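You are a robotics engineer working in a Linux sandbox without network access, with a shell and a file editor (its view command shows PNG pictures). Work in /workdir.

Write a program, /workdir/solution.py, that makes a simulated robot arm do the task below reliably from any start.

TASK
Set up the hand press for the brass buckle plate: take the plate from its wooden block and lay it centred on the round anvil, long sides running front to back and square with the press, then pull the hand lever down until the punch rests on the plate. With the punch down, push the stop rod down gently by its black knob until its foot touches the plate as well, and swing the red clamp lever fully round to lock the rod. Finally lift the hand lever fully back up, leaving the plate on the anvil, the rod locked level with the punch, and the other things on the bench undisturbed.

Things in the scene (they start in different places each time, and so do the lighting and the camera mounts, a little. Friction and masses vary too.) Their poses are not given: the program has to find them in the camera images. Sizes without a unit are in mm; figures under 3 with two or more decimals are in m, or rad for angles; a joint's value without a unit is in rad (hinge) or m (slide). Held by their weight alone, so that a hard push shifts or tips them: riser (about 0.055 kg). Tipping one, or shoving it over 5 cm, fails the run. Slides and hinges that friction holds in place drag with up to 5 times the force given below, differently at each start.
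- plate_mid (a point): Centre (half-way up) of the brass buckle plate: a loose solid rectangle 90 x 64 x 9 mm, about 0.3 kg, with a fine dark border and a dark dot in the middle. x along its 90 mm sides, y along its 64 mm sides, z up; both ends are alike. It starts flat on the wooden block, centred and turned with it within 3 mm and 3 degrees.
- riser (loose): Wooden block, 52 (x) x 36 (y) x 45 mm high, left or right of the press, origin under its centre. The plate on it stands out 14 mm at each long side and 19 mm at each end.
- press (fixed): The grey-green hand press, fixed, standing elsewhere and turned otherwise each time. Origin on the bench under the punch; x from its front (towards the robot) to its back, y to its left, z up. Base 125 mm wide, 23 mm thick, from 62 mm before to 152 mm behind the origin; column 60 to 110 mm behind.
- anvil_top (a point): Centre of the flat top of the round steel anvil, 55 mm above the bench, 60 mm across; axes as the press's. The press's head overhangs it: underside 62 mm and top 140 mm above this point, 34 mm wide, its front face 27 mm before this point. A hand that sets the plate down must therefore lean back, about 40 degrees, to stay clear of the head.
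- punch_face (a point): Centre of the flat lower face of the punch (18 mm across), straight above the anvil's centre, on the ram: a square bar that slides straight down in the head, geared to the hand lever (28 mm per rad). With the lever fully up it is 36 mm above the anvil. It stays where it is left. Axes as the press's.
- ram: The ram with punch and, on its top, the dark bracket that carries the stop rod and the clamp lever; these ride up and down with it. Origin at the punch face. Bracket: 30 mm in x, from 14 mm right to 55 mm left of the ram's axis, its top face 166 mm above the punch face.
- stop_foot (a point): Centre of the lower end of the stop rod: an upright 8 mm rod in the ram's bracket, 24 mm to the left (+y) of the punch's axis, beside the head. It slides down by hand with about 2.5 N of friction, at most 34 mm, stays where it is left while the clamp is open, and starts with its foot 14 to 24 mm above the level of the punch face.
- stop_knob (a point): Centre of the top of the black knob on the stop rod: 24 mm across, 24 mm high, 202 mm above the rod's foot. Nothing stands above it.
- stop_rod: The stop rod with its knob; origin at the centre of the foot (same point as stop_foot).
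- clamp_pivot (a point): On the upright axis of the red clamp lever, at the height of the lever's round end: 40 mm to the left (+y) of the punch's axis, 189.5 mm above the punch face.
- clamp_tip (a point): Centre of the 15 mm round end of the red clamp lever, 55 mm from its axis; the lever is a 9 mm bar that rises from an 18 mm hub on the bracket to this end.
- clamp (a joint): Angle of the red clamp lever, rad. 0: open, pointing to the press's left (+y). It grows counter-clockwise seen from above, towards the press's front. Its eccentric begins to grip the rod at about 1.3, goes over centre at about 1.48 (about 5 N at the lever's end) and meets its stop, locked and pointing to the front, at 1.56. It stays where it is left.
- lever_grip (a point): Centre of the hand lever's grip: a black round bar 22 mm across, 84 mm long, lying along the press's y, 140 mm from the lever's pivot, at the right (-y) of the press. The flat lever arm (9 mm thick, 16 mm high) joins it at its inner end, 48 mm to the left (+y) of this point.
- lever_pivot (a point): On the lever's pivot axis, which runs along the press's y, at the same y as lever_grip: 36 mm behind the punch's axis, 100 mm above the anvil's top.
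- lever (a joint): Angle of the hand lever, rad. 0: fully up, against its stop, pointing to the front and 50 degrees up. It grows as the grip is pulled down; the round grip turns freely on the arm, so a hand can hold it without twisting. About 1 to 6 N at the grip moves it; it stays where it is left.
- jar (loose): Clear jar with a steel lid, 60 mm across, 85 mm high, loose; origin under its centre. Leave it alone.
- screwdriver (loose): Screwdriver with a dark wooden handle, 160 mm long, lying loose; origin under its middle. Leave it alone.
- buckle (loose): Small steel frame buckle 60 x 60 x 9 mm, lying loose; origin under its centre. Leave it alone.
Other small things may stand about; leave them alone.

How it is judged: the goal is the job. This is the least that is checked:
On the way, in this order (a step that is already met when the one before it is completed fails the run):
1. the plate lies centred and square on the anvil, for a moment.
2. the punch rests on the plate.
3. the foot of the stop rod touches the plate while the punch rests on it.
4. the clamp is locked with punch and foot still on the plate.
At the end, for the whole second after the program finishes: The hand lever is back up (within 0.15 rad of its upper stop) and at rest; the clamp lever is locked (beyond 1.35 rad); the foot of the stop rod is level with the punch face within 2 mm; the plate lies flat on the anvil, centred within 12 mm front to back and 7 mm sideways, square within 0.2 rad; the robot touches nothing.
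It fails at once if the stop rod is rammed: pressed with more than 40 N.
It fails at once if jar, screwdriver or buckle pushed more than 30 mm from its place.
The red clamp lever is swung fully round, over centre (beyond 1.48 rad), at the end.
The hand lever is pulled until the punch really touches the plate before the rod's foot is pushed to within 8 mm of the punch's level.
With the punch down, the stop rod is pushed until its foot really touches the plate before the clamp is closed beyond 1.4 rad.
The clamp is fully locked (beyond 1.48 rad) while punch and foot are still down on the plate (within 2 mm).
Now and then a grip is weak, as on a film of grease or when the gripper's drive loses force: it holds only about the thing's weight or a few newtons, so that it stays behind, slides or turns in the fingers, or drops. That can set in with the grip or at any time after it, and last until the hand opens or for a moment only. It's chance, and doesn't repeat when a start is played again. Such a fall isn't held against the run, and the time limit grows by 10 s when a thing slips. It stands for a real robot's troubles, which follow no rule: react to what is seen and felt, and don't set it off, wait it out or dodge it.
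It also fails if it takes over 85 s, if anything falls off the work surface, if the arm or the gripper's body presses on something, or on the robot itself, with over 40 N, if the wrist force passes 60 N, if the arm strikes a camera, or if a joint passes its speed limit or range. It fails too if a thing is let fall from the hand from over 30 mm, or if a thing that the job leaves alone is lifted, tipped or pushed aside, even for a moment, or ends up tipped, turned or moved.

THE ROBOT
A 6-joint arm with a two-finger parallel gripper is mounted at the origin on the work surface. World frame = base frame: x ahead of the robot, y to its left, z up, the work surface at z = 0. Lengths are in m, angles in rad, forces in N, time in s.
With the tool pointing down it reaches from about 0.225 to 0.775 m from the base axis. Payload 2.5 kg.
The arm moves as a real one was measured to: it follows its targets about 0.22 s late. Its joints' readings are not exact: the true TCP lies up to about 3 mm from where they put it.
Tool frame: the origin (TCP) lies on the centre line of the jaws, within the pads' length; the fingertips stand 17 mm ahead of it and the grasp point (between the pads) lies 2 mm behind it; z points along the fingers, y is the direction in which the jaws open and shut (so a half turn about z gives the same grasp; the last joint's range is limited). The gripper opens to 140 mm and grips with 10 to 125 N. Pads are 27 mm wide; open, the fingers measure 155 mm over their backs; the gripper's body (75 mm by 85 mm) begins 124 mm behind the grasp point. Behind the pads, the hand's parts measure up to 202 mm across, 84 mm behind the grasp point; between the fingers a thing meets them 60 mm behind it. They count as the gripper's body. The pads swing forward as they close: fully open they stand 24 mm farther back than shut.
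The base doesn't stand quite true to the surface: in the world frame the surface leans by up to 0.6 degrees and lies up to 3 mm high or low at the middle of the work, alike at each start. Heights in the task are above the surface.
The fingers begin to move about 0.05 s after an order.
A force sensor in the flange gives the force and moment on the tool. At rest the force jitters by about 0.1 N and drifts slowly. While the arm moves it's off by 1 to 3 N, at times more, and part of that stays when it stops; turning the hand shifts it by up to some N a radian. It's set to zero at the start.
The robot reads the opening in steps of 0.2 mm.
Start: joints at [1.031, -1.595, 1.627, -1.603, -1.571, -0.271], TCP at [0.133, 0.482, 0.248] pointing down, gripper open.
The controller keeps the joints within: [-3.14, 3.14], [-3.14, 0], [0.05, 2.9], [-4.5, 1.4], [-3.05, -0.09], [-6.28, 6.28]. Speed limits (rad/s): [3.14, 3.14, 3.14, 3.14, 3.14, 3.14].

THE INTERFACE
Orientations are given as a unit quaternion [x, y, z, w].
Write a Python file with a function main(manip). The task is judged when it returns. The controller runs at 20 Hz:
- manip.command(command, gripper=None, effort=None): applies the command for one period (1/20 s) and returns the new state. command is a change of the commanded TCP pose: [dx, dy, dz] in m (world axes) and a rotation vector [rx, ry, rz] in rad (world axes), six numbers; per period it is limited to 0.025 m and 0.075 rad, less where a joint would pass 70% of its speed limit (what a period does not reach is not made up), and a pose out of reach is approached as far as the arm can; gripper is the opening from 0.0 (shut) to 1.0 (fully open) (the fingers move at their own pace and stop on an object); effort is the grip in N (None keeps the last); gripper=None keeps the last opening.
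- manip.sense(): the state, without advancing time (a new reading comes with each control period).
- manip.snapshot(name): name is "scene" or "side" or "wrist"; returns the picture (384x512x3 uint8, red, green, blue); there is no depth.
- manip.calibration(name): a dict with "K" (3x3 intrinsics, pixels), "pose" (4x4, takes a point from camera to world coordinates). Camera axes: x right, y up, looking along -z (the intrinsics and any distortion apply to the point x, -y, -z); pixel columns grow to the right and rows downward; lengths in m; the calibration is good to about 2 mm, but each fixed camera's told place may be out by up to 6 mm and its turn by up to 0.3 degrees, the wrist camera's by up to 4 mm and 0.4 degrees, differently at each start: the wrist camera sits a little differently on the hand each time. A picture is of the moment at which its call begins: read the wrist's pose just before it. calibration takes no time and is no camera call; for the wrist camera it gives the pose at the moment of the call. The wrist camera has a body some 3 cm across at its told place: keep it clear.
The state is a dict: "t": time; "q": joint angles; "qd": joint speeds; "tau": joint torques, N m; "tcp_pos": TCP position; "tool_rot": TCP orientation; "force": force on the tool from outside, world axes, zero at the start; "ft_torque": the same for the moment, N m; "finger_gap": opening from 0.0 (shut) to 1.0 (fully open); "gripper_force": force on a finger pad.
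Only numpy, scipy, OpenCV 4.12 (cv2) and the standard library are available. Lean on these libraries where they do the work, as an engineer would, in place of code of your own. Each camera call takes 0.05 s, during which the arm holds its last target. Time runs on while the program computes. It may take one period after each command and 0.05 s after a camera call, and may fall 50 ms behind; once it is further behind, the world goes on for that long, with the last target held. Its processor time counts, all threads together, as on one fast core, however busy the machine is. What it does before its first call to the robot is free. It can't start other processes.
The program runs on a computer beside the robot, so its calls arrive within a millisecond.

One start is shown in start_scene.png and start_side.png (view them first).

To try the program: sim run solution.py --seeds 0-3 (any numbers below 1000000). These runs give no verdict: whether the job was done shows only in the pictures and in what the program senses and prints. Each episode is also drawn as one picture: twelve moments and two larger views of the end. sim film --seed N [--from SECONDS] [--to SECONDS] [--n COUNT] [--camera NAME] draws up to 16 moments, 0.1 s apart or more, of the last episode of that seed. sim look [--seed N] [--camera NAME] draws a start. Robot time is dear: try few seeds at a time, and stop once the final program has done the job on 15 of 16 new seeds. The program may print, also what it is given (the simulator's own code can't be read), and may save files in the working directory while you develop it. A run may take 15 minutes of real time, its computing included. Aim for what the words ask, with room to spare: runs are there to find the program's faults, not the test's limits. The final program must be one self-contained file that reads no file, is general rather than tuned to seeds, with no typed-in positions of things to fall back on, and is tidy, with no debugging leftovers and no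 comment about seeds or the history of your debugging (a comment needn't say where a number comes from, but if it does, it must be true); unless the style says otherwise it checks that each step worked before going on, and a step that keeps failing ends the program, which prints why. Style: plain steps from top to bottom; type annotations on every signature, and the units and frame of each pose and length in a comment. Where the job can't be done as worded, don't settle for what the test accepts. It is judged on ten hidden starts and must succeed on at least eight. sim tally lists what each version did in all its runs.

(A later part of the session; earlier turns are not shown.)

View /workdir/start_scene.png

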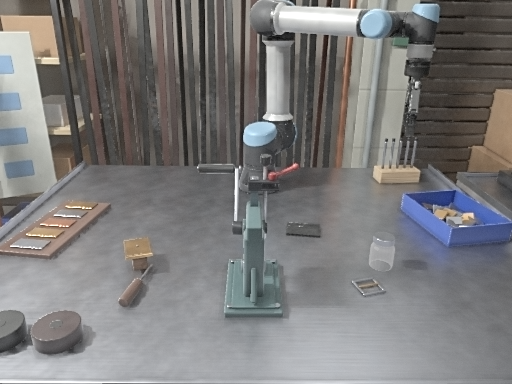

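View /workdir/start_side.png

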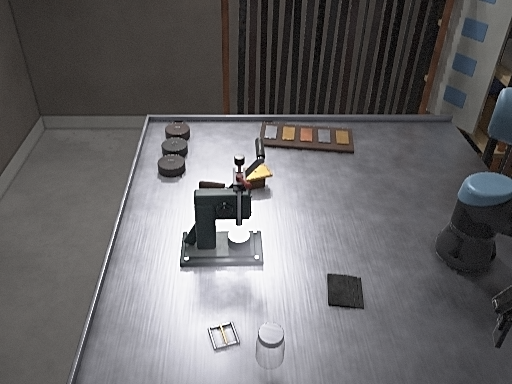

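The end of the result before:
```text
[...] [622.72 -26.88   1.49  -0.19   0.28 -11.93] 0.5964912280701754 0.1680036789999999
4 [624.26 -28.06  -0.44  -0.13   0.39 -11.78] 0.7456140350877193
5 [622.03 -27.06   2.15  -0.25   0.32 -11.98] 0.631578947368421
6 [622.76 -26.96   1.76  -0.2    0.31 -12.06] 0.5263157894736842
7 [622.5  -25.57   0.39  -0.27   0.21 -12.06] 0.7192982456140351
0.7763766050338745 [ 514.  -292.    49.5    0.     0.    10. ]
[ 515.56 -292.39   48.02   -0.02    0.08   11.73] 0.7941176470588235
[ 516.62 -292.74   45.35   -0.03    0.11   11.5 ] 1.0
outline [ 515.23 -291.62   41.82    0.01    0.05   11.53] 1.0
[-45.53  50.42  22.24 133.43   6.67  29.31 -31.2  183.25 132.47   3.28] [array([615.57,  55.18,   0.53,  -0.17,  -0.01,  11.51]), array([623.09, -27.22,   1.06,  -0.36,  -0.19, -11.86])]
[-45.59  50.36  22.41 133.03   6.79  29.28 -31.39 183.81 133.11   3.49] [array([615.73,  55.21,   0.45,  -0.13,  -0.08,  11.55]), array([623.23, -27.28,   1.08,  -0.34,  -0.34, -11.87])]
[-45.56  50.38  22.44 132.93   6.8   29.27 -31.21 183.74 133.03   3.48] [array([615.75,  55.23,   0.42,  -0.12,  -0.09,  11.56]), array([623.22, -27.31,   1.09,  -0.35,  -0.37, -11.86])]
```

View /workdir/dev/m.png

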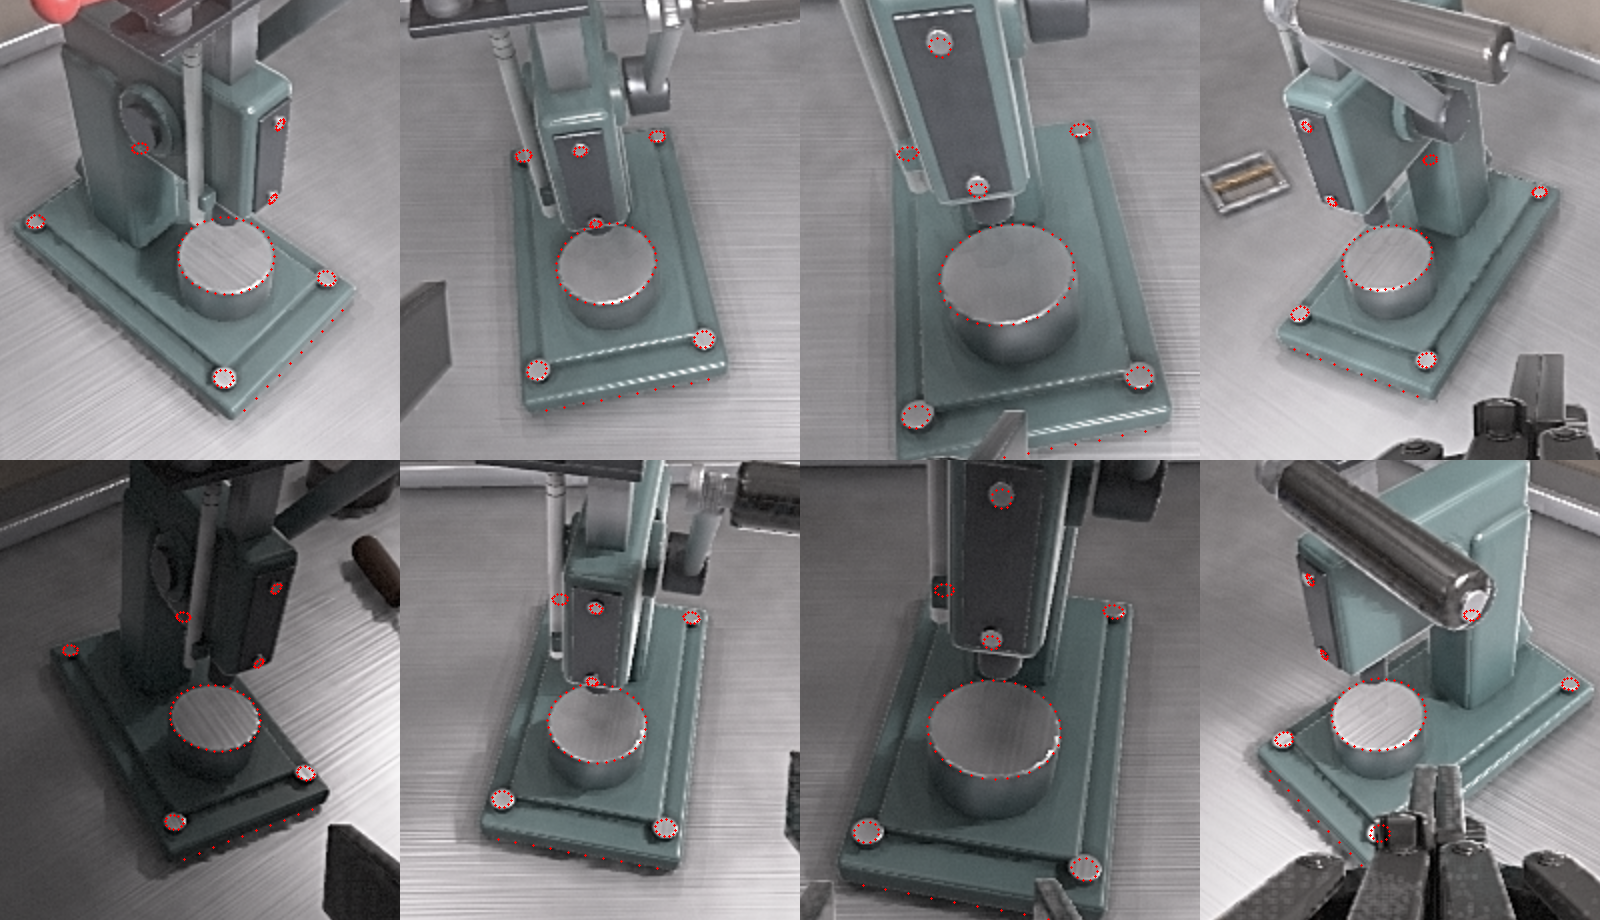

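```bash
cd /workdir; cat > solution.py <<'E'
"""Set up the hand press: plate on the anvil, punch down, stop rod down, clamp locked, lever up.

Lengths are in m, angles in rad, forces in N, times in s. A pose is a 4x4 matrix. Frames:
  world   the robot's base frame
  press   origin on the bench under the punch; x to the back, y to the left, z up
  plate   origin at the plate's centre; x along its long sides, away from the hand; z up
  tool    origin at the TCP; z along the fingers, y across the jaws, wrist camera on the +x side
"""
from dataclasses import dataclass, replace
from typing import Any, Callable, Optional, Sequence

import cv2
import numpy as np
from numpy.linalg import inv, norm
from scipy.optimize import least_squares
from scipy.spatial.transform import Rotation

Array = np.ndarray
cv2.setNumThreads(1)

# The things (m, rad; positions in the press frame).
PLATE_SIZE = (0.090, 0.064)
PLATE_THICKNESS = 0.009
RISER_HEIGHT = 0.045
BASE_SIZE = (0.214, 0.125)
BASE_MIDDLE = (0.045, 0.0, 0.012)
ANVIL_HEIGHT = 0.055
PUNCH_DOWN = ANVIL_HEIGHT + PLATE_THICKNESS             # height of the punch face on the plate
KNOB_DOWN = (0.0, 0.024, PUNCH_DOWN + 0.202)            # top of the knob, foot on the plate
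ROD_TRAVEL = 0.024                                      # the most that the rod has to be pushed
LEVER_PIVOT = (0.036, -0.090, ANVIL_HEIGHT + 0.100)     # level with the middle of the grip in y
LEVER_RADIUS = 0.140
LEVER_RISE = np.radians(50)                             # above the horizontal when fully up
LEVER_DOWN = (0.036 - PLATE_THICKNESS) / 0.028          # lever angle with the punch on the plate
CLAMP_PIVOT = (0.0, 0.040, PUNCH_DOWN + 0.1895)         # with the punch on the plate
CLAMP_RADIUS = 0.055
CLAMP_STOP = 1.56

# The robot (m, rad, s, N).
PERIOD = 0.05
FULL_GAP = 0.140
TIP_SHUT = 0.017                                        # fingertips ahead of the TCP, jaws shut
LEAN = np.radians(45)                                   # of the hand from upright, holding the plate
GRIP_FORCE = 60.0
ATTEMPTS = 3


class StepFailed(Exception):
    """A step did not work; the message says why."""


# ---------------------------------------------------------------- geometry

def pose(xyz: Sequence[float] = (0, 0, 0), rotvec: Sequence[float] = (0, 0, 0)) -> Array:
    """Pose from a position (m) and a rotation vector (rad), both in the parent frame."""
    result = np.eye(4)
    result[:3, :3] = cv2.Rodrigues(np.array(rotvec, float))[0]
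    result[:3, 3] = xyz
    return result


def transform(frame: Array, points: Any) -> Array:
    """Points (m) given in `frame`, expressed in its parent frame."""
    return np.asarray(points) @ frame[:3, :3].T + frame[:3, 3]


def heading(frame: Array) -> float:
    """Direction of the frame's x axis (rad) about its parent's z."""
    return float(np.arctan2(frame[1, 0], frame[0, 0]))


def difference(start: Array, end: Array) -> Array:
    """Shift (m) and rotation vector (rad) from one pose to another, in their parent's axes."""
    turn = Rotation.from_matrix(end[:3, :3] @ start[:3, :3].T).as_rotvec()
    return np.r_[end[:3, 3] - start[:3, 3], turn]


def hand(xyz: Sequence[float], lean: float, roll: float = 0.0, yaw: float = 0.0) -> Array:
    """Tool pose with the TCP at xyz (m), leaning back towards -x by `lean` (rad).

    With no roll the jaws are level and the camera is on top; `yaw` turns it all about z.
    """
    return (pose(xyz, (0, 0, yaw)) @ pose(rotvec=(0, -lean, 0))
            @ pose(rotvec=(np.pi, 0, 0)) @ pose(rotvec=(0, 0, roll)))


def backed_off(tool: Array, distance: float) -> Array:
    """The tool pose drawn back along its fingers by `distance` (m)."""
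    return tool @ pose((0, 0, -distance))


def raised(frame: Array, height: float) -> Array:
    """The pose lifted along its parent's z by `height` (m)."""
    return pose((0, 0, height)) @ frame


def pose_grid(xs: Any = 0, ys: Any = 0, zs: Any = 0, pitches: Any = 0, yaws: Any = 0) -> Array:
    """Stack of poses for every combination of the shifts (m) and turns about y and z (rad)."""
    grid = np.stack(np.meshgrid(xs, ys, zs, pitches, yaws), axis=-1).reshape(-1, 5)
    poses = np.tile(np.eye(4), (len(grid), 1, 1))
    poses[:, :3, :3] = Rotation.from_euler("yz", grid[:, 3:]).as_matrix()
    poses[:, :3, 3] = grid[:, :3]
    return poses


# ---------------------------------------------------------------- vision

@dataclass
class View:
    """A picture, split into channels that change little with the lighting."""
    channels: dict[str, Array]
    intrinsics: Array       # pixels
    camera: Array           # camera pose, world frame

    def project(self, points: Array) -> Array:
        """Pixels (column, row) of points in the world frame (m)."""
        local = (points - self.camera[:3, 3]) @ self.camera[:3, :3] * (1, -1, -1)
        return (local @ self.intrinsics.T)[..., :2] / local[..., 2:]

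    def shows(self, pixels: Array) -> Array:
        """Which of the pixels lie well inside the picture."""
        rows, columns = self.channels["light"].shape
        return ((pixels > 4) & (pixels < (columns - 5, rows - 5))).all(axis=-1)

    def sample(self, channel: str, pixels: Array) -> Array:
        """Values of a channel at a 2-D array of pixels."""
        return cv2.remap(self.channels[channel], pixels.astype(np.float32), None,
                         cv2.INTER_LINEAR, borderMode=cv2.BORDER_REPLICATE)


@dataclass
class Contour:
    """Points (m) and directions along a visible edge, in the frame of the thing that has it.

    The channel is higher on the edge's left, unless it is a thin dark line.
    """
    points: Array
    tangents: Array
    channel: str = "light"
    dark_line: bool = False


def make_view(image: Array, intrinsics: Array, camera: Array) -> View:
    """View from an RGB picture and the camera's pose (world frame)."""
    smooth = cv2.GaussianBlur(image.astype(np.float32), (0, 0), 0.7) + 12
    red, green, blue = cv2.split(cv2.log(smooth))
    channels = {"light": smooth[..., 0] / cv2.blur(smooth[..., 0], (41, 41)),
                "green": green - red,
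                "yellow": np.minimum(red, green) - blue,
                "red": red - np.maximum(green, blue)}
    return View(channels, intrinsics, camera)


def polyline(corners: Any, count: int, channel: str = "light", dark_line: bool = False) -> Contour:
    """Contour through the corners (m), with `count` points on each side."""
    corners = np.array(corners, float)
    sides = np.diff(corners, axis=0)
    points = corners[:-1, None] + np.linspace(0.1, 0.9, count)[:, None] * sides[:, None]
    tangents = np.repeat(sides / norm(sides, axis=1, keepdims=True), count, axis=0)
    return Contour(points.reshape(-1, 3), tangents, channel, dark_line)


def disc(frame: Array, radius: float, count: int, bright: bool = True) -> Contour:
    """Rim of a bright or dark disc of `radius` (m) that faces along the frame's z."""
    angles = np.linspace(0, 2 * np.pi, count, endpoint=False)
    spokes = np.c_[np.cos(angles), np.sin(angles), np.zeros(count)]
    tangents = np.cross((0, 0, 1 if bright else -1), spokes) @ frame[:3, :3].T
    return Contour(transform(frame, radius * spokes), tangents)


def rectangle(x: float, y: float, z: float) -> list[tuple[float, float, float]]:
    """Closed, counter-clockwise corners of a rectangle with half sides x, y at height z (m)."""
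    return [(x, y, z), (-x, y, z), (-x, -y, z), (x, -y, z), (x, y, z)]


# Press frame (m): the anvil's top, the four bolts of the base, the two screws on the head's front.
PRESS_MARKS = [
    disc(pose((0, 0, ANVIL_HEIGHT)), 0.0293, 36),
    *[disc(pose((x, y, 0.0224)), 0.0068, 12) for x in (-0.0455, 0.1330) for y in (0.0504, -0.0504)],
    *[disc(pose((-0.0312, 0, z), (0, -np.pi / 2, 0)), 0.0035, 10) for z in (0.1837, 0.1330)]]
# Plate frame (m): the dot and the border on top, and the outline.
PLATE_MARKS = [disc(pose((0, 0, PLATE_THICKNESS / 2)), 0.004, 12, bright=False),
               polyline(rectangle(0.041, 0.028, PLATE_THICKNESS / 2), 14, dark_line=True)]
PLATE_OUTLINE = [polyline(rectangle(PLATE_SIZE[0] / 2, PLATE_SIZE[1] / 2, 0.002), 8, "yellow")]
# Tool frame (m): the outlines of the two pads, jaws fully open, as the wrist camera sees them.
PAD_OUTLINES = [polyline([(0.013, side * 0.0765, -0.049), (0.013, side * 0.0765, -0.009),
                          (0.013, side * 0.070, -0.009), (-0.013, side * 0.070, -0.009),
                          (-0.013, side * 0.070, -0.049)][::-side], 9) for side in (1, -1)]


def find_rectangle(views: Sequence[View], channel: str, contrast: float, size: Sequence[float],
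                   around: Array, reach: float, cell: float, yaws: Array) -> tuple[Array, float]:
    """World pose and score (0 to 1) of the level rectangle of `size` (m) that stands out most.

    It is sought at the height of `around` (world, m) and within `reach` of it, on a grid of `cell`.
    `contrast` is the rise of the channel over the background that counts in full.
    """
    steps = np.arange(-reach, reach, cell)
    x, y = np.meshgrid(steps, steps)
    grid = np.dstack([x, y, np.zeros_like(x)]) + around
    total, count = np.zeros((2, *x.shape), np.float32)
    for view in views:
        pixels = view.project(grid)
        seen, values = view.shows(pixels), view.sample(channel, pixels)
        background = np.median(view.channels[channel][::8, ::8])
        total += seen * np.clip((values - background) / contrast, 0, 1)
        count += seen
    plan = total / np.maximum(count, 1)
    within = (np.hypot(x, y) < reach).astype(np.uint8)

    margin = 0.015
    half = np.ceil((np.hypot(*size) / 2 + 1.5 * margin) / cell)
    u, v = np.meshgrid(*[np.arange(-half, half + 1) * cell] * 2)
    found = []
    for yaw in yaws:
        outside = np.maximum(abs(u * np.cos(yaw) + v * np.sin(yaw)) - size[0] / 2,
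                             abs(v * np.cos(yaw) - u * np.sin(yaw)) - size[1] / 2)
        inner = np.clip(0.5 - outside / cell, 0, 1)
        ring = np.clip(0.5 - (outside - margin) / cell, 0, 1) - inner
        scores = cv2.filter2D(plan, -1, inner / inner.sum() - ring / ring.sum(),
                              borderType=cv2.BORDER_CONSTANT)
        _, score, _, (column, row) = cv2.minMaxLoc(scores, within)
        found.append((pose(grid[row, column], (0, 0, yaw)), score))
    return max(found, key=lambda item: item[1])


def left_normals(view: View, contour: Contour, frame: Array) -> Array:
    """Unit vectors in the picture that point to the left of a contour at world pose `frame`."""
    along = (view.project(transform(frame, contour.points + 1e-4 * contour.tangents))
             - view.project(transform(frame, contour.points)))
    return along[:, ::-1] * (1, -1) / norm(along, axis=1, keepdims=True)


def search_pose(view: View, contours: Sequence[Contour], candidates: Array) -> Array:
    """The world pose, out of a stack of similar ones, at which the contours show best."""
    scores = np.zeros(len(candidates))
    for contour in contours:
        pixels = view.project(contour.points @ candidates[:, :3, :3].transpose(0, 2, 1)
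                              + candidates[:, None, :3, 3])
        normals = left_normals(view, contour, candidates[len(candidates) // 2])
        left, right = (view.sample(contour.channel, pixels + k * normals) for k in (2, -2))
        response = left - right
        if contour.dark_line:
            response = (left + right) / 2 - view.sample(contour.channel, pixels)
        scores += np.tanh(response / 0.15).sum(axis=1)
    return candidates[scores.argmax()]


def match_edges(view: View, contours: Sequence[Contour], frame: Array, reach: float) -> list[Array]:
    """Model points, and pixels and normals of the edges found within `reach` pixels of them."""
    across = np.arange(-reach - 1.5, reach + 1.6, 0.25)
    matches = []
    for contour in contours:
        pixels = view.project(transform(frame, contour.points))
        normals = left_normals(view, contour, frame)
        rays = pixels[:, None] + across[:, None] * normals[:, None]
        along = (normals[:, ::-1] * (1, -1))[:, None]
        profiles = np.mean([view.sample(contour.channel, rays + k * along) for k in (-1, 0, 1)], axis=0)
        response = profiles[:, 9:-3] - profiles[:, 3:-9]
        if contour.dark_line:
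            response = (profiles[:, 12:] + profiles[:, :-12]) / 2 - profiles[:, 6:-6]
        best = response.argmax(axis=1)
        good = (response.max(axis=1) > 0.04) & (best > 0) & (best < response.shape[1] - 1) & view.shows(pixels)
        edges = pixels + across[best + 6, None] * normals
        matches.append((contour.points[good], edges[good], normals[good]))
    return [np.concatenate(part) for part in zip(*matches)]


def fit_pose(views: Sequence[View], contours: Sequence[Contour], guess: Array,
             spread: Sequence[float]) -> tuple[Array, float]:
    """World pose that lays the contours on the pictures' edges, and the share of points that fit.

    `spread` is the uncertainty of the guess: three shifts (m) and three turns (rad) in its own axes.
    """
    def placed(change: Array) -> Array:
        return guess @ pose(*np.split(change * spread, 2))

    def misses(change: Array) -> Array:
        frame = placed(change)
        return np.concatenate([((view.project(transform(frame, points)) - edges) * normals).sum(axis=1)
                               for view, (points, edges, normals) in zip(views, matches)])

    def cost(change: Array) -> Array:
        miss = misses(change)
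        return np.r_[miss / (0.5 + miss ** 2) ** 0.4, 1.5 * change]

    change = np.zeros(6)
    for reach in (4.0, 2.5, 2.0):
        matches = [match_edges(view, contours, placed(change), reach) for view in views]
        change = least_squares(cost, change, method="lm", xtol=1e-3, ftol=1e-3).x
    total = len(views) * sum(len(contour.points) for contour in contours)
    return placed(change), float(np.sum(abs(misses(change)) < 1) / total)


# ---------------------------------------------------------------- the robot

class Robot:
    """Smooth moves, felt moves and pictures. Tool poses are in the world frame."""

    def __init__(self, manip: Any) -> None:
        self.manip = manip
        self.state = manip.sense()
        self.target = self.tool                 # the commanded tool pose
        self.mount = np.eye(4)                  # true wrist camera pose in the frame of the told one
        self.force_bias = np.zeros(3)           # the sensor's offset that turns with the hand, tool axes
        self.force_zero = np.zeros(3)           # the rest of its offset, world axes
        self.unloaded = [self.state]            # states with nothing pressing on the hand

    @property
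    def tool(self) -> Array:
        """Measured tool pose."""
        return pose(self.state["tcp_pos"], Rotation.from_quat(self.state["tool_rot"]).as_rotvec())

    @property
    def gap(self) -> float:
        """Opening of the jaws (m)."""
        return self.state["finger_gap"] * FULL_GAP

    @property
    def force(self) -> Array:
        """Force on the hand since it was last zeroed (N, world axes)."""
        return self.state["force"] - self.tool[:3, :3] @ self.force_bias - self.force_zero

    def zero_force(self, empty: bool = True) -> None:
        """Take the present force as zero; an empty hand also refines the sensor's bias."""
        if empty:
            self.unloaded.append(self.state)
            turns = Rotation.from_quat([state["tool_rot"] for state in self.unloaded]).as_matrix()
            forces = np.array([state["force"] for state in self.unloaded])
            self.force_bias = np.linalg.lstsq((turns - turns.mean(axis=0)).reshape(-1, 3),
                                              (forces - forces.mean(axis=0)).ravel(), rcond=0.1)[0]
        self.force_zero = self.force_zero + self.force

    def step(self, target: Array, gap: Optional[float] = None) -> None:
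        """Command a tool pose, and the jaws' opening (m), for one period."""
        opening = None if gap is None else gap / FULL_GAP
        self.state = self.manip.command(difference(self.target, target), opening, GRIP_FORCE)
        self.target = target

    def settle(self) -> None:
        """Wait until the arm has caught up with its target."""
        for _ in range(16):
            if norm(self.state["qd"]) < 0.02 and norm(difference(self.tool, self.target)[:3]) < 0.0005:
                return
            self.step(self.target)

    def move(self, goal: Array, gap: Optional[float] = None, speed: float = 0.35,
             check: Optional[Callable[[], None]] = None) -> None:
        """Move straight to a tool pose at up to `speed` (m/s), calling `check` each period."""
        start, change = self.target, difference(self.target, goal)
        distance, turn = norm(change[:3]), norm(change[3:])
        duration = max(1.5 * distance / speed, 1.5 * turn / 1.2, np.sqrt(6 * distance / 1.5), PERIOD)
        for u in np.linspace(0, 1, int(np.ceil(duration / PERIOD)) + 1)[1:]:
            part = change * u * u * (3 - 2 * u)
            target = pose(start[:3, 3] + part[:3], part[3:])
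            target[:3, :3] = target[:3, :3] @ start[:3, :3]
            self.step(target, gap)
            if check:
                check()

    def set_jaws(self, gap: float, speed: float = 0.12) -> None:
        """Bring the jaws to an opening (m) at `speed` (m/s) and wait until they have stopped."""
        for between in np.linspace(self.gap, gap, int(abs(gap - self.gap) / speed / PERIOD) + 2)[1:]:
            self.step(self.target, between)
        for _ in range(3):
            self.step(self.target)

    def push(self, path: Callable[[float], Array], start: float, stop: float, speed: float,
             slow_zone: float, firm: float, limit: float) -> Optional[float]:
        """Follow path(s), a tool pose, from s = `start` to a hard stop expected at s = `stop`.

        The TCP runs at `speed` (m/s), and creeps within `slow_zone` (m) of the expected stop. The stop
        is felt as `firm` (N) more than the drag met on the way, or as `limit` (N) anywhere.
        Returns s where the hand was stopped, or None if nothing stopped it.
        """
        sense = np.sign(stop - start)
        scale = norm(difference(path(stop), path(stop + 1e-3))[:3]) / 1e-3     # m of TCP travel per unit s
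        s, rate, drags = start, 0.0, [0.0]
        while (ahead := sense * (stop - s) * scale) > -0.012:
            rate = min(speed, rate + 0.01, 0.004 + 4 * max(ahead - slow_zone, 0))
            s += sense * rate * PERIOD / scale
            self.step(path(s))
            forward = difference(self.target, path(s + sense * 1e-3))[:3]
            forward /= norm(forward)
            behind = difference(self.tool, self.target)[:3] @ forward
            resistance = -self.force @ forward
            if ahead + behind > slow_zone:
                drags.append(resistance)
                felt = False
            else:
                felt = resistance > max(np.median(drags[-6:]), 0) + firm
            if felt or norm(self.force) > limit:
                s -= sense * behind / scale
                for _ in range(4):
                    self.step(path(s))
                return s
        return None

    def look(self, name: str = "wrist") -> View:
        """Take a picture."""
        calibration = self.manip.calibration(name)
        camera = np.array(calibration["pose"]) @ (self.mount if name == "wrist" else np.eye(4))
        return make_view(self.manip.snapshot(name), np.array(calibration["K"]), camera)


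# ---------------------------------------------------------------- finding things

def survey_press(robot: Robot, fixed_views: Sequence[View]) -> Array:
    """World pose of the press; also measures how the wrist camera sits on the hand."""
    base, score = find_rectangle(fixed_views, "green", 0.15, BASE_SIZE, np.array([0.5, 0, BASE_MIDDLE[2]]),
                                 0.4, 0.005, np.radians(np.arange(-45, 46, 3)))
    if score < 0.12:
        raise StepFailed("the fixed cameras show no press")
    rough = base @ inv(pose(BASE_MIDDLE))

    views = []
    for xyz, yaw in (((-0.12, 0.11, 0.19), -0.4), ((-0.12, 0.0, 0.17), 0.0)):     # press frame
        robot.move(rough @ hand(xyz, LEAN, yaw=yaw), FULL_GAP)
        robot.settle()
        robot.zero_force()
        told = inv(robot.tool)
        views.append(robot.look())
    tool_in_camera = inv(told @ views[-1].camera)

    pads = [replace(pad, points=transform(tool_in_camera, pad.points),
                    tangents=pad.tangents @ tool_in_camera[:3, :3].T) for pad in PAD_OUTLINES]
    own_views = [replace(view, camera=np.eye(4)) for view in views]
    shifts = np.linspace(-0.007, 0.007, 15)
    guess = search_pose(own_views[-1], pads, pose_grid(shifts, shifts))
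    error, support = fit_pose(own_views, pads, guess, (0.003, 0.003, 0.003, 0.004, 0.004, 0.004))
    if support < 0.35:
        raise StepFailed("the wrist camera does not show the finger pads")
    robot.mount = inv(error)
    print("DBG mount", difference(np.eye(4), robot.mount) * 1e3, support)
    views = [replace(view, camera=view.camera @ robot.mount) for view in views]

    shifts = np.linspace(-0.024, 0.024, 25)
    guess = search_pose(views[-1], PRESS_MARKS, rough @ pose_grid(shifts, shifts, yaws=np.linspace(-0.18, 0.18, 11)))
    press, support = fit_pose(views, PRESS_MARKS, guess, (0.02, 0.02, 0.005, 0.005, 0.005, 0.1))
    print("DBG press", difference(np.eye(4), press) * 1e3, support, difference(rough, press) * 1e3)
    if support < 0.35:
        raise StepFailed("the press is not clear enough in the wrist camera")
    return press


def spot_plate(views: Sequence[View], press: Array, height: float) -> Array:
    """Rough world position (m) of the plate, lying at `height` (m) above the bench near the press."""
    plate, score = find_rectangle(views, "yellow", 0.4, PLATE_SIZE, transform(press, (0, 0, height)),
                                  0.43, 0.005, np.radians(np.arange(-90, 90, 30)))
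    if score < 0.12:
        raise StepFailed("the fixed cameras show no plate")
    return plate[:3, 3]


def measure_plate(view: View, around: Array, reach: float) -> tuple[Array, float]:
    """World pose of the plate lying within `reach` (m) of a world point, and how well it fits."""
    top = pose((0, 0, PLATE_THICKNESS / 2))
    outward = np.arctan2(around[1], around[0]) / 2
    guess, _ = find_rectangle([view], "yellow", 0.4, PLATE_SIZE, around + top[:3, 3], reach, 0.002,
                              outward + np.radians(np.arange(-90, 90, 5)))
    shifts = np.linspace(-0.005, 0.005, 7)
    guess = search_pose(view, PLATE_MARKS, guess @ inv(top) @ pose_grid(shifts, shifts, yaws=np.linspace(-0.06, 0.06, 5)))
    return fit_pose([view], PLATE_MARKS, guess, (0.02, 0.02, 0.005, 0.01, 0.01, 0.1))


def clamp_angle(view: View, press: Array) -> float:
    """Angle of the red clamp lever (rad), with the punch down."""
    angles = np.arange(-0.5, 2.1, 0.01)
    radii = np.linspace(0.035, CLAMP_RADIUS, 6)
    spokes = np.c_[-np.sin(angles), np.cos(angles), np.zeros_like(angles)]
    points = transform(press, CLAMP_PIVOT + radii[:, None, None] * spokes)
    red = view.sample("red", view.project(points))[-1] > 0.3
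    if red.sum() < 10:
        raise StepFailed("the red clamp lever is not to be seen")
    return float(np.median(angles[red]))


# ---------------------------------------------------------------- the job

GRASP = hand((0, 0, 0.004), LEAN)                       # tool pose, plate frame
ON_ANVIL = pose((0, 0, ANVIL_HEIGHT + PLATE_THICKNESS / 2))   # plate pose, press frame


def held_plate(robot: Robot) -> Array:
    view, tool = robot.look(), robot.tool
    guess = search_pose(view, PLATE_MARKS + PLATE_OUTLINE, tool @ inv(GRASP) @ pose_grid(
        np.linspace(-0.02, 0.02, 21), 0, np.linspace(-0.02, 0.004, 7), np.linspace(-0.6, 0.6, 13)))
    plate, support = fit_pose([view], PLATE_MARKS, guess, (0.01, 0.002, 0.01, 0.01, 0.2, 0.02))
    print("DBG held", difference(np.eye(4), GRASP @ inv(tool) @ plate) * 1e3, support, robot.gap, robot.force)
    return inv(tool) @ plate


def place_plate(robot: Robot, press: Array, where: Array) -> Array:
    robot.move(hand(where + (-0.045, 0, 0.075), LEAN), FULL_GAP)
    robot.settle()
    robot.zero_force()
    plate, support = measure_plate(robot.look(), where, 0.09)
    print("DBG plate", difference(np.eye(4), plate) * 1e3, support)
    robot.move(backed_off(plate @ GRASP, 0.04))
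    robot.settle()
    plate, support = fit_pose([robot.look()], PLATE_MARKS, plate, (0.02, 0.02, 0.005, 0.01, 0.01, 0.1))
    print("DBG plate", difference(np.eye(4), plate) * 1e3, support)
    robot.move(plate @ GRASP, 0.09, 0.12)
    robot.settle()
    robot.zero_force()
    robot.set_jaws(0.058, 0.06)
    robot.set_jaws(0.0, 1.0)
    robot.move(raised(robot.target, 0.02), speed=0.08)
    robot.settle()
    held = held_plate(robot)
    before = pose((-0.105, 0, 0.014)) @ ON_ANVIL
    robot.move(press @ before @ inv(held), speed=0.25)
    robot.settle()
    held = held_plate(robot)
    closer, support = fit_pose([robot.look()], PRESS_MARKS, press, (0.003, 0.003, 0.002, 0.003, 0.003, 0.01))
    print("DBG press again", difference(np.eye(4), inv(press) @ closer) * 1e3, support)
    robot.zero_force(False)
    robot.move(closer @ raised(ON_ANVIL, 0.014) @ inv(held), speed=0.12)
    robot.settle()
    robot.zero_force(False)
    height = robot.push(lambda z: closer @ raised(ON_ANVIL, z) @ inv(held), 0.014, 0.0, 0.02, 0.003, 5.0, 12.0)
    print("DBG down", height, robot.force)
    robot.set_jaws(0.085, 0.06)
    robot.move(press @ before @ GRASP, speed=0.2)
    robot.settle()
    plate, support = fit_pose([robot.look()], PLATE_MARKS, closer @ ON_ANVIL, (0.01, 0.01, 0.005, 0.01, 0.01, 0.1))
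    print("DBG placed", difference(ON_ANVIL, inv(closer) @ plate) * 1e3, support)
    return closer


def on_lever(angle: float) -> Array:
    """Tool pose (press frame) with the hand lever's grip between the jaws, at a lever angle (rad)."""
    rise = LEVER_RISE - angle
    grip = LEVER_PIVOT + LEVER_RADIUS * np.array([-np.cos(rise), 0, np.sin(rise)])
    return hand(grip, LEAN + 0.18 * angle, np.pi / 2)


def on_clamp(angle: float) -> Array:
    """Tool pose (press frame) with the clamp lever's end between the jaws, at a clamp angle (rad)."""
    end = CLAMP_PIVOT + CLAMP_RADIUS * np.array([-np.sin(angle), np.cos(angle), 0])
    return hand(end + (0, 0, 0.005), 0.0, np.pi / 2, angle)


def swing_lever(robot: Robot, press: Array, start: float, stop: float) -> None:
    robot.settle()
    robot.zero_force()
    robot.move(press @ on_lever(start), speed=0.15)
    robot.set_jaws(0.025)
    angle = robot.push(lambda a: press @ on_lever(a), start, stop, 0.07, 0.003, 8.0, 40.0)
    print("DBG lever", angle, robot.force, robot.gap)
    robot.set_jaws(0.05)
    robot.move(backed_off(robot.target, 0.05), speed=0.2)


def main(manip: Any) -> None:
    robot = Robot(manip)
    fixed = [robot.look("scene"), robot.look("side")]
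    press = survey_press(robot, fixed)
    where = spot_plate(fixed, press, RISER_HEIGHT + PLATE_THICKNESS / 2)
    place_plate(robot, press, where)

    robot.move(press @ backed_off(on_lever(0.02), 0.10), 0.05)
    swing_lever(robot, press, 0.02, LEVER_DOWN)

    clear = press @ hand((-0.12, -0.04, 0.31), 0.25, np.pi / 2)
    robot.move(clear, 0.0)
    def on_knob(z: float) -> Array:
        return press @ hand(np.add(KNOB_DOWN, (0, 0, TIP_SHUT + z)), 0.0, np.pi / 2)
    robot.move(on_knob(ROD_TRAVEL + 0.012))
    robot.settle()
    robot.zero_force()
    z = robot.push(on_knob, ROD_TRAVEL + 0.012, 0.0, 0.025, 0.004, 6.0, 25.0)
    print("DBG rod", z, robot.force)
    robot.move(on_knob(0.015))

    robot.move(press @ raised(on_clamp(0.1), 0.04), 0.06)
    robot.settle()
    robot.zero_force()
    start = clamp_angle(robot.look(), press)
    robot.move(press @ on_clamp(start), 0.04, 0.15)
    robot.set_jaws(0.018)
    angle = robot.push(lambda a: press @ on_clamp(a), start, CLAMP_STOP, 0.045, 0.003, 12.0, 35.0)
    print("DBG clamp", start, angle, robot.force, robot.gap)
    robot.set_jaws(0.04)
    robot.move(raised(robot.target, 0.04), 0.06)
    robot.settle()
    print("DBG clamp seen", clamp_angle(robot.look(), press))

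    robot.move(press @ hand((-0.15, -0.07, 0.26), LEAN, np.pi / 2), 0.05)
    robot.move(press @ backed_off(on_lever(LEVER_DOWN - 0.02), 0.05))
    swing_lever(robot, press, LEVER_DOWN - 0.02, 0.0)
    robot.settle()
    robot.look()
E
cat > dev/run.py <<'E'
import numpy as np, pickle, time, sys, types, traceback
mod=types.ModuleType('sol'); sys.modules['sol']=mod
exec(compile(open('/workdir/solution.py').read(),'solution.py','exec'),mod.__dict__)
class Proxy:
    def __init__(s,m): s.m=m; s.log=[]; s.shots=[]; s.robot=None
    def sense(s): return s.m.sense()
    def calibration(s,n): return s.m.calibration(n)
    def snapshot(s,n):
        c=s.m.calibration(n); st=s.m.sense(); im=s.m.snapshot(n); s.shots.append((n,c,im,st)); return im
    def command(s,c,g=None,e=None):
        st=s.m.command(c,g,e); r=s.robot
        s.log.append((st,np.array(c),g,r.force_bias.copy(),r.force_zero.copy(),sys._getframe(2).f_code.co_name)); return st
def main(manip):
    np.set_printoptions(precision=1,suppress=True,linewidth=200)
    p=Proxy(manip); init=mod.Robot.__init__
    def i2(self,m): init(self,m); p.robot=self
    mod.Robot.__init__=i2
    mod.print=lambda *a,**k: print('%.1f'%manip.sense()['t'],*a,**k)
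    try: mod.main(p)
    except Exception: print(traceback.format_exc())
    f='/workdir/dev/r_%d.pkl'%(time.time()*1000); print(f)
    pickle.dump((p.shots,p.log),open(f,'wb'))
E
sim run dev/run.py --seeds 0
```

```text
seed 0: ran (52.82 s, 0.27 s of it while the program computed)
  peaks (forces smoothed over 0.04 s; joint_speed as a share of its limit): {'wrist_N': 16.49, 'joint_speed': 0.63}
  printed:
    4.6 DBG mount [-1.1  0.6 -0.8  0.6 -1.3 -5.9] 0.8611111111111112
    4.7 DBG press [ 623.5  -26.9    0.5   -4.5   -3.8 -208. ] 0.8557692307692307 [ 7.5 -1.2  0.5 -4.9 -3.3  1.4]
    6.7 DBG plate [ 515.5 -292.2   49.6   -2.4    9.   203.5] 0.9117647058823529
    7.7 DBG plate [ 514.8 -292.3   51.    -3.3   18.7  203.9] 0.9264705882352942
    10.9 DBG held [-1.1 -0.1  2.8  0.6 38.4 -2.1] 1.0 0.061535 [ 0.3  0.3 -4.3]
    13.5 DBG held [-1.1 -0.1  2.9  0.4 37.9 -2.1] 1.0 0.061535 [-0.  -0.4 -4.1]
    13.6 DBG press again [ 0.1 -0.2  0.6 -0.5 -1.4 -0. ] 0.8269230769230769
    17.1 DBG down 0.003220332777541677 [1.7 0.  8. ]
    19.0 DBG placed [0.8 0.3 1.4 0.5 7.6 3.1] 0.8970588235294118
    26.9 DBG lever 0.9660582260654407 [ 5.5 -2.4  6.8] 0.02511
    32.3 DBG rod 0.003437426624521842 [-1.4 -0.4  5.7]
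    38.8 DBG clamp 0.3900000000000008 1.6283218129405774 [ 7.1 10.3  0.9] 0.01798
    40.1 DBG clamp seen 1.565000000000002
    50.1 DBG lever -0.04470275132203877 [-4.4  1.7 -6.8] 0.02511
    /workdir/dev/r_1799217980053.pkl
seed 0 drawn, picture: /workdir/pics/film_18_0.png
1 run
```

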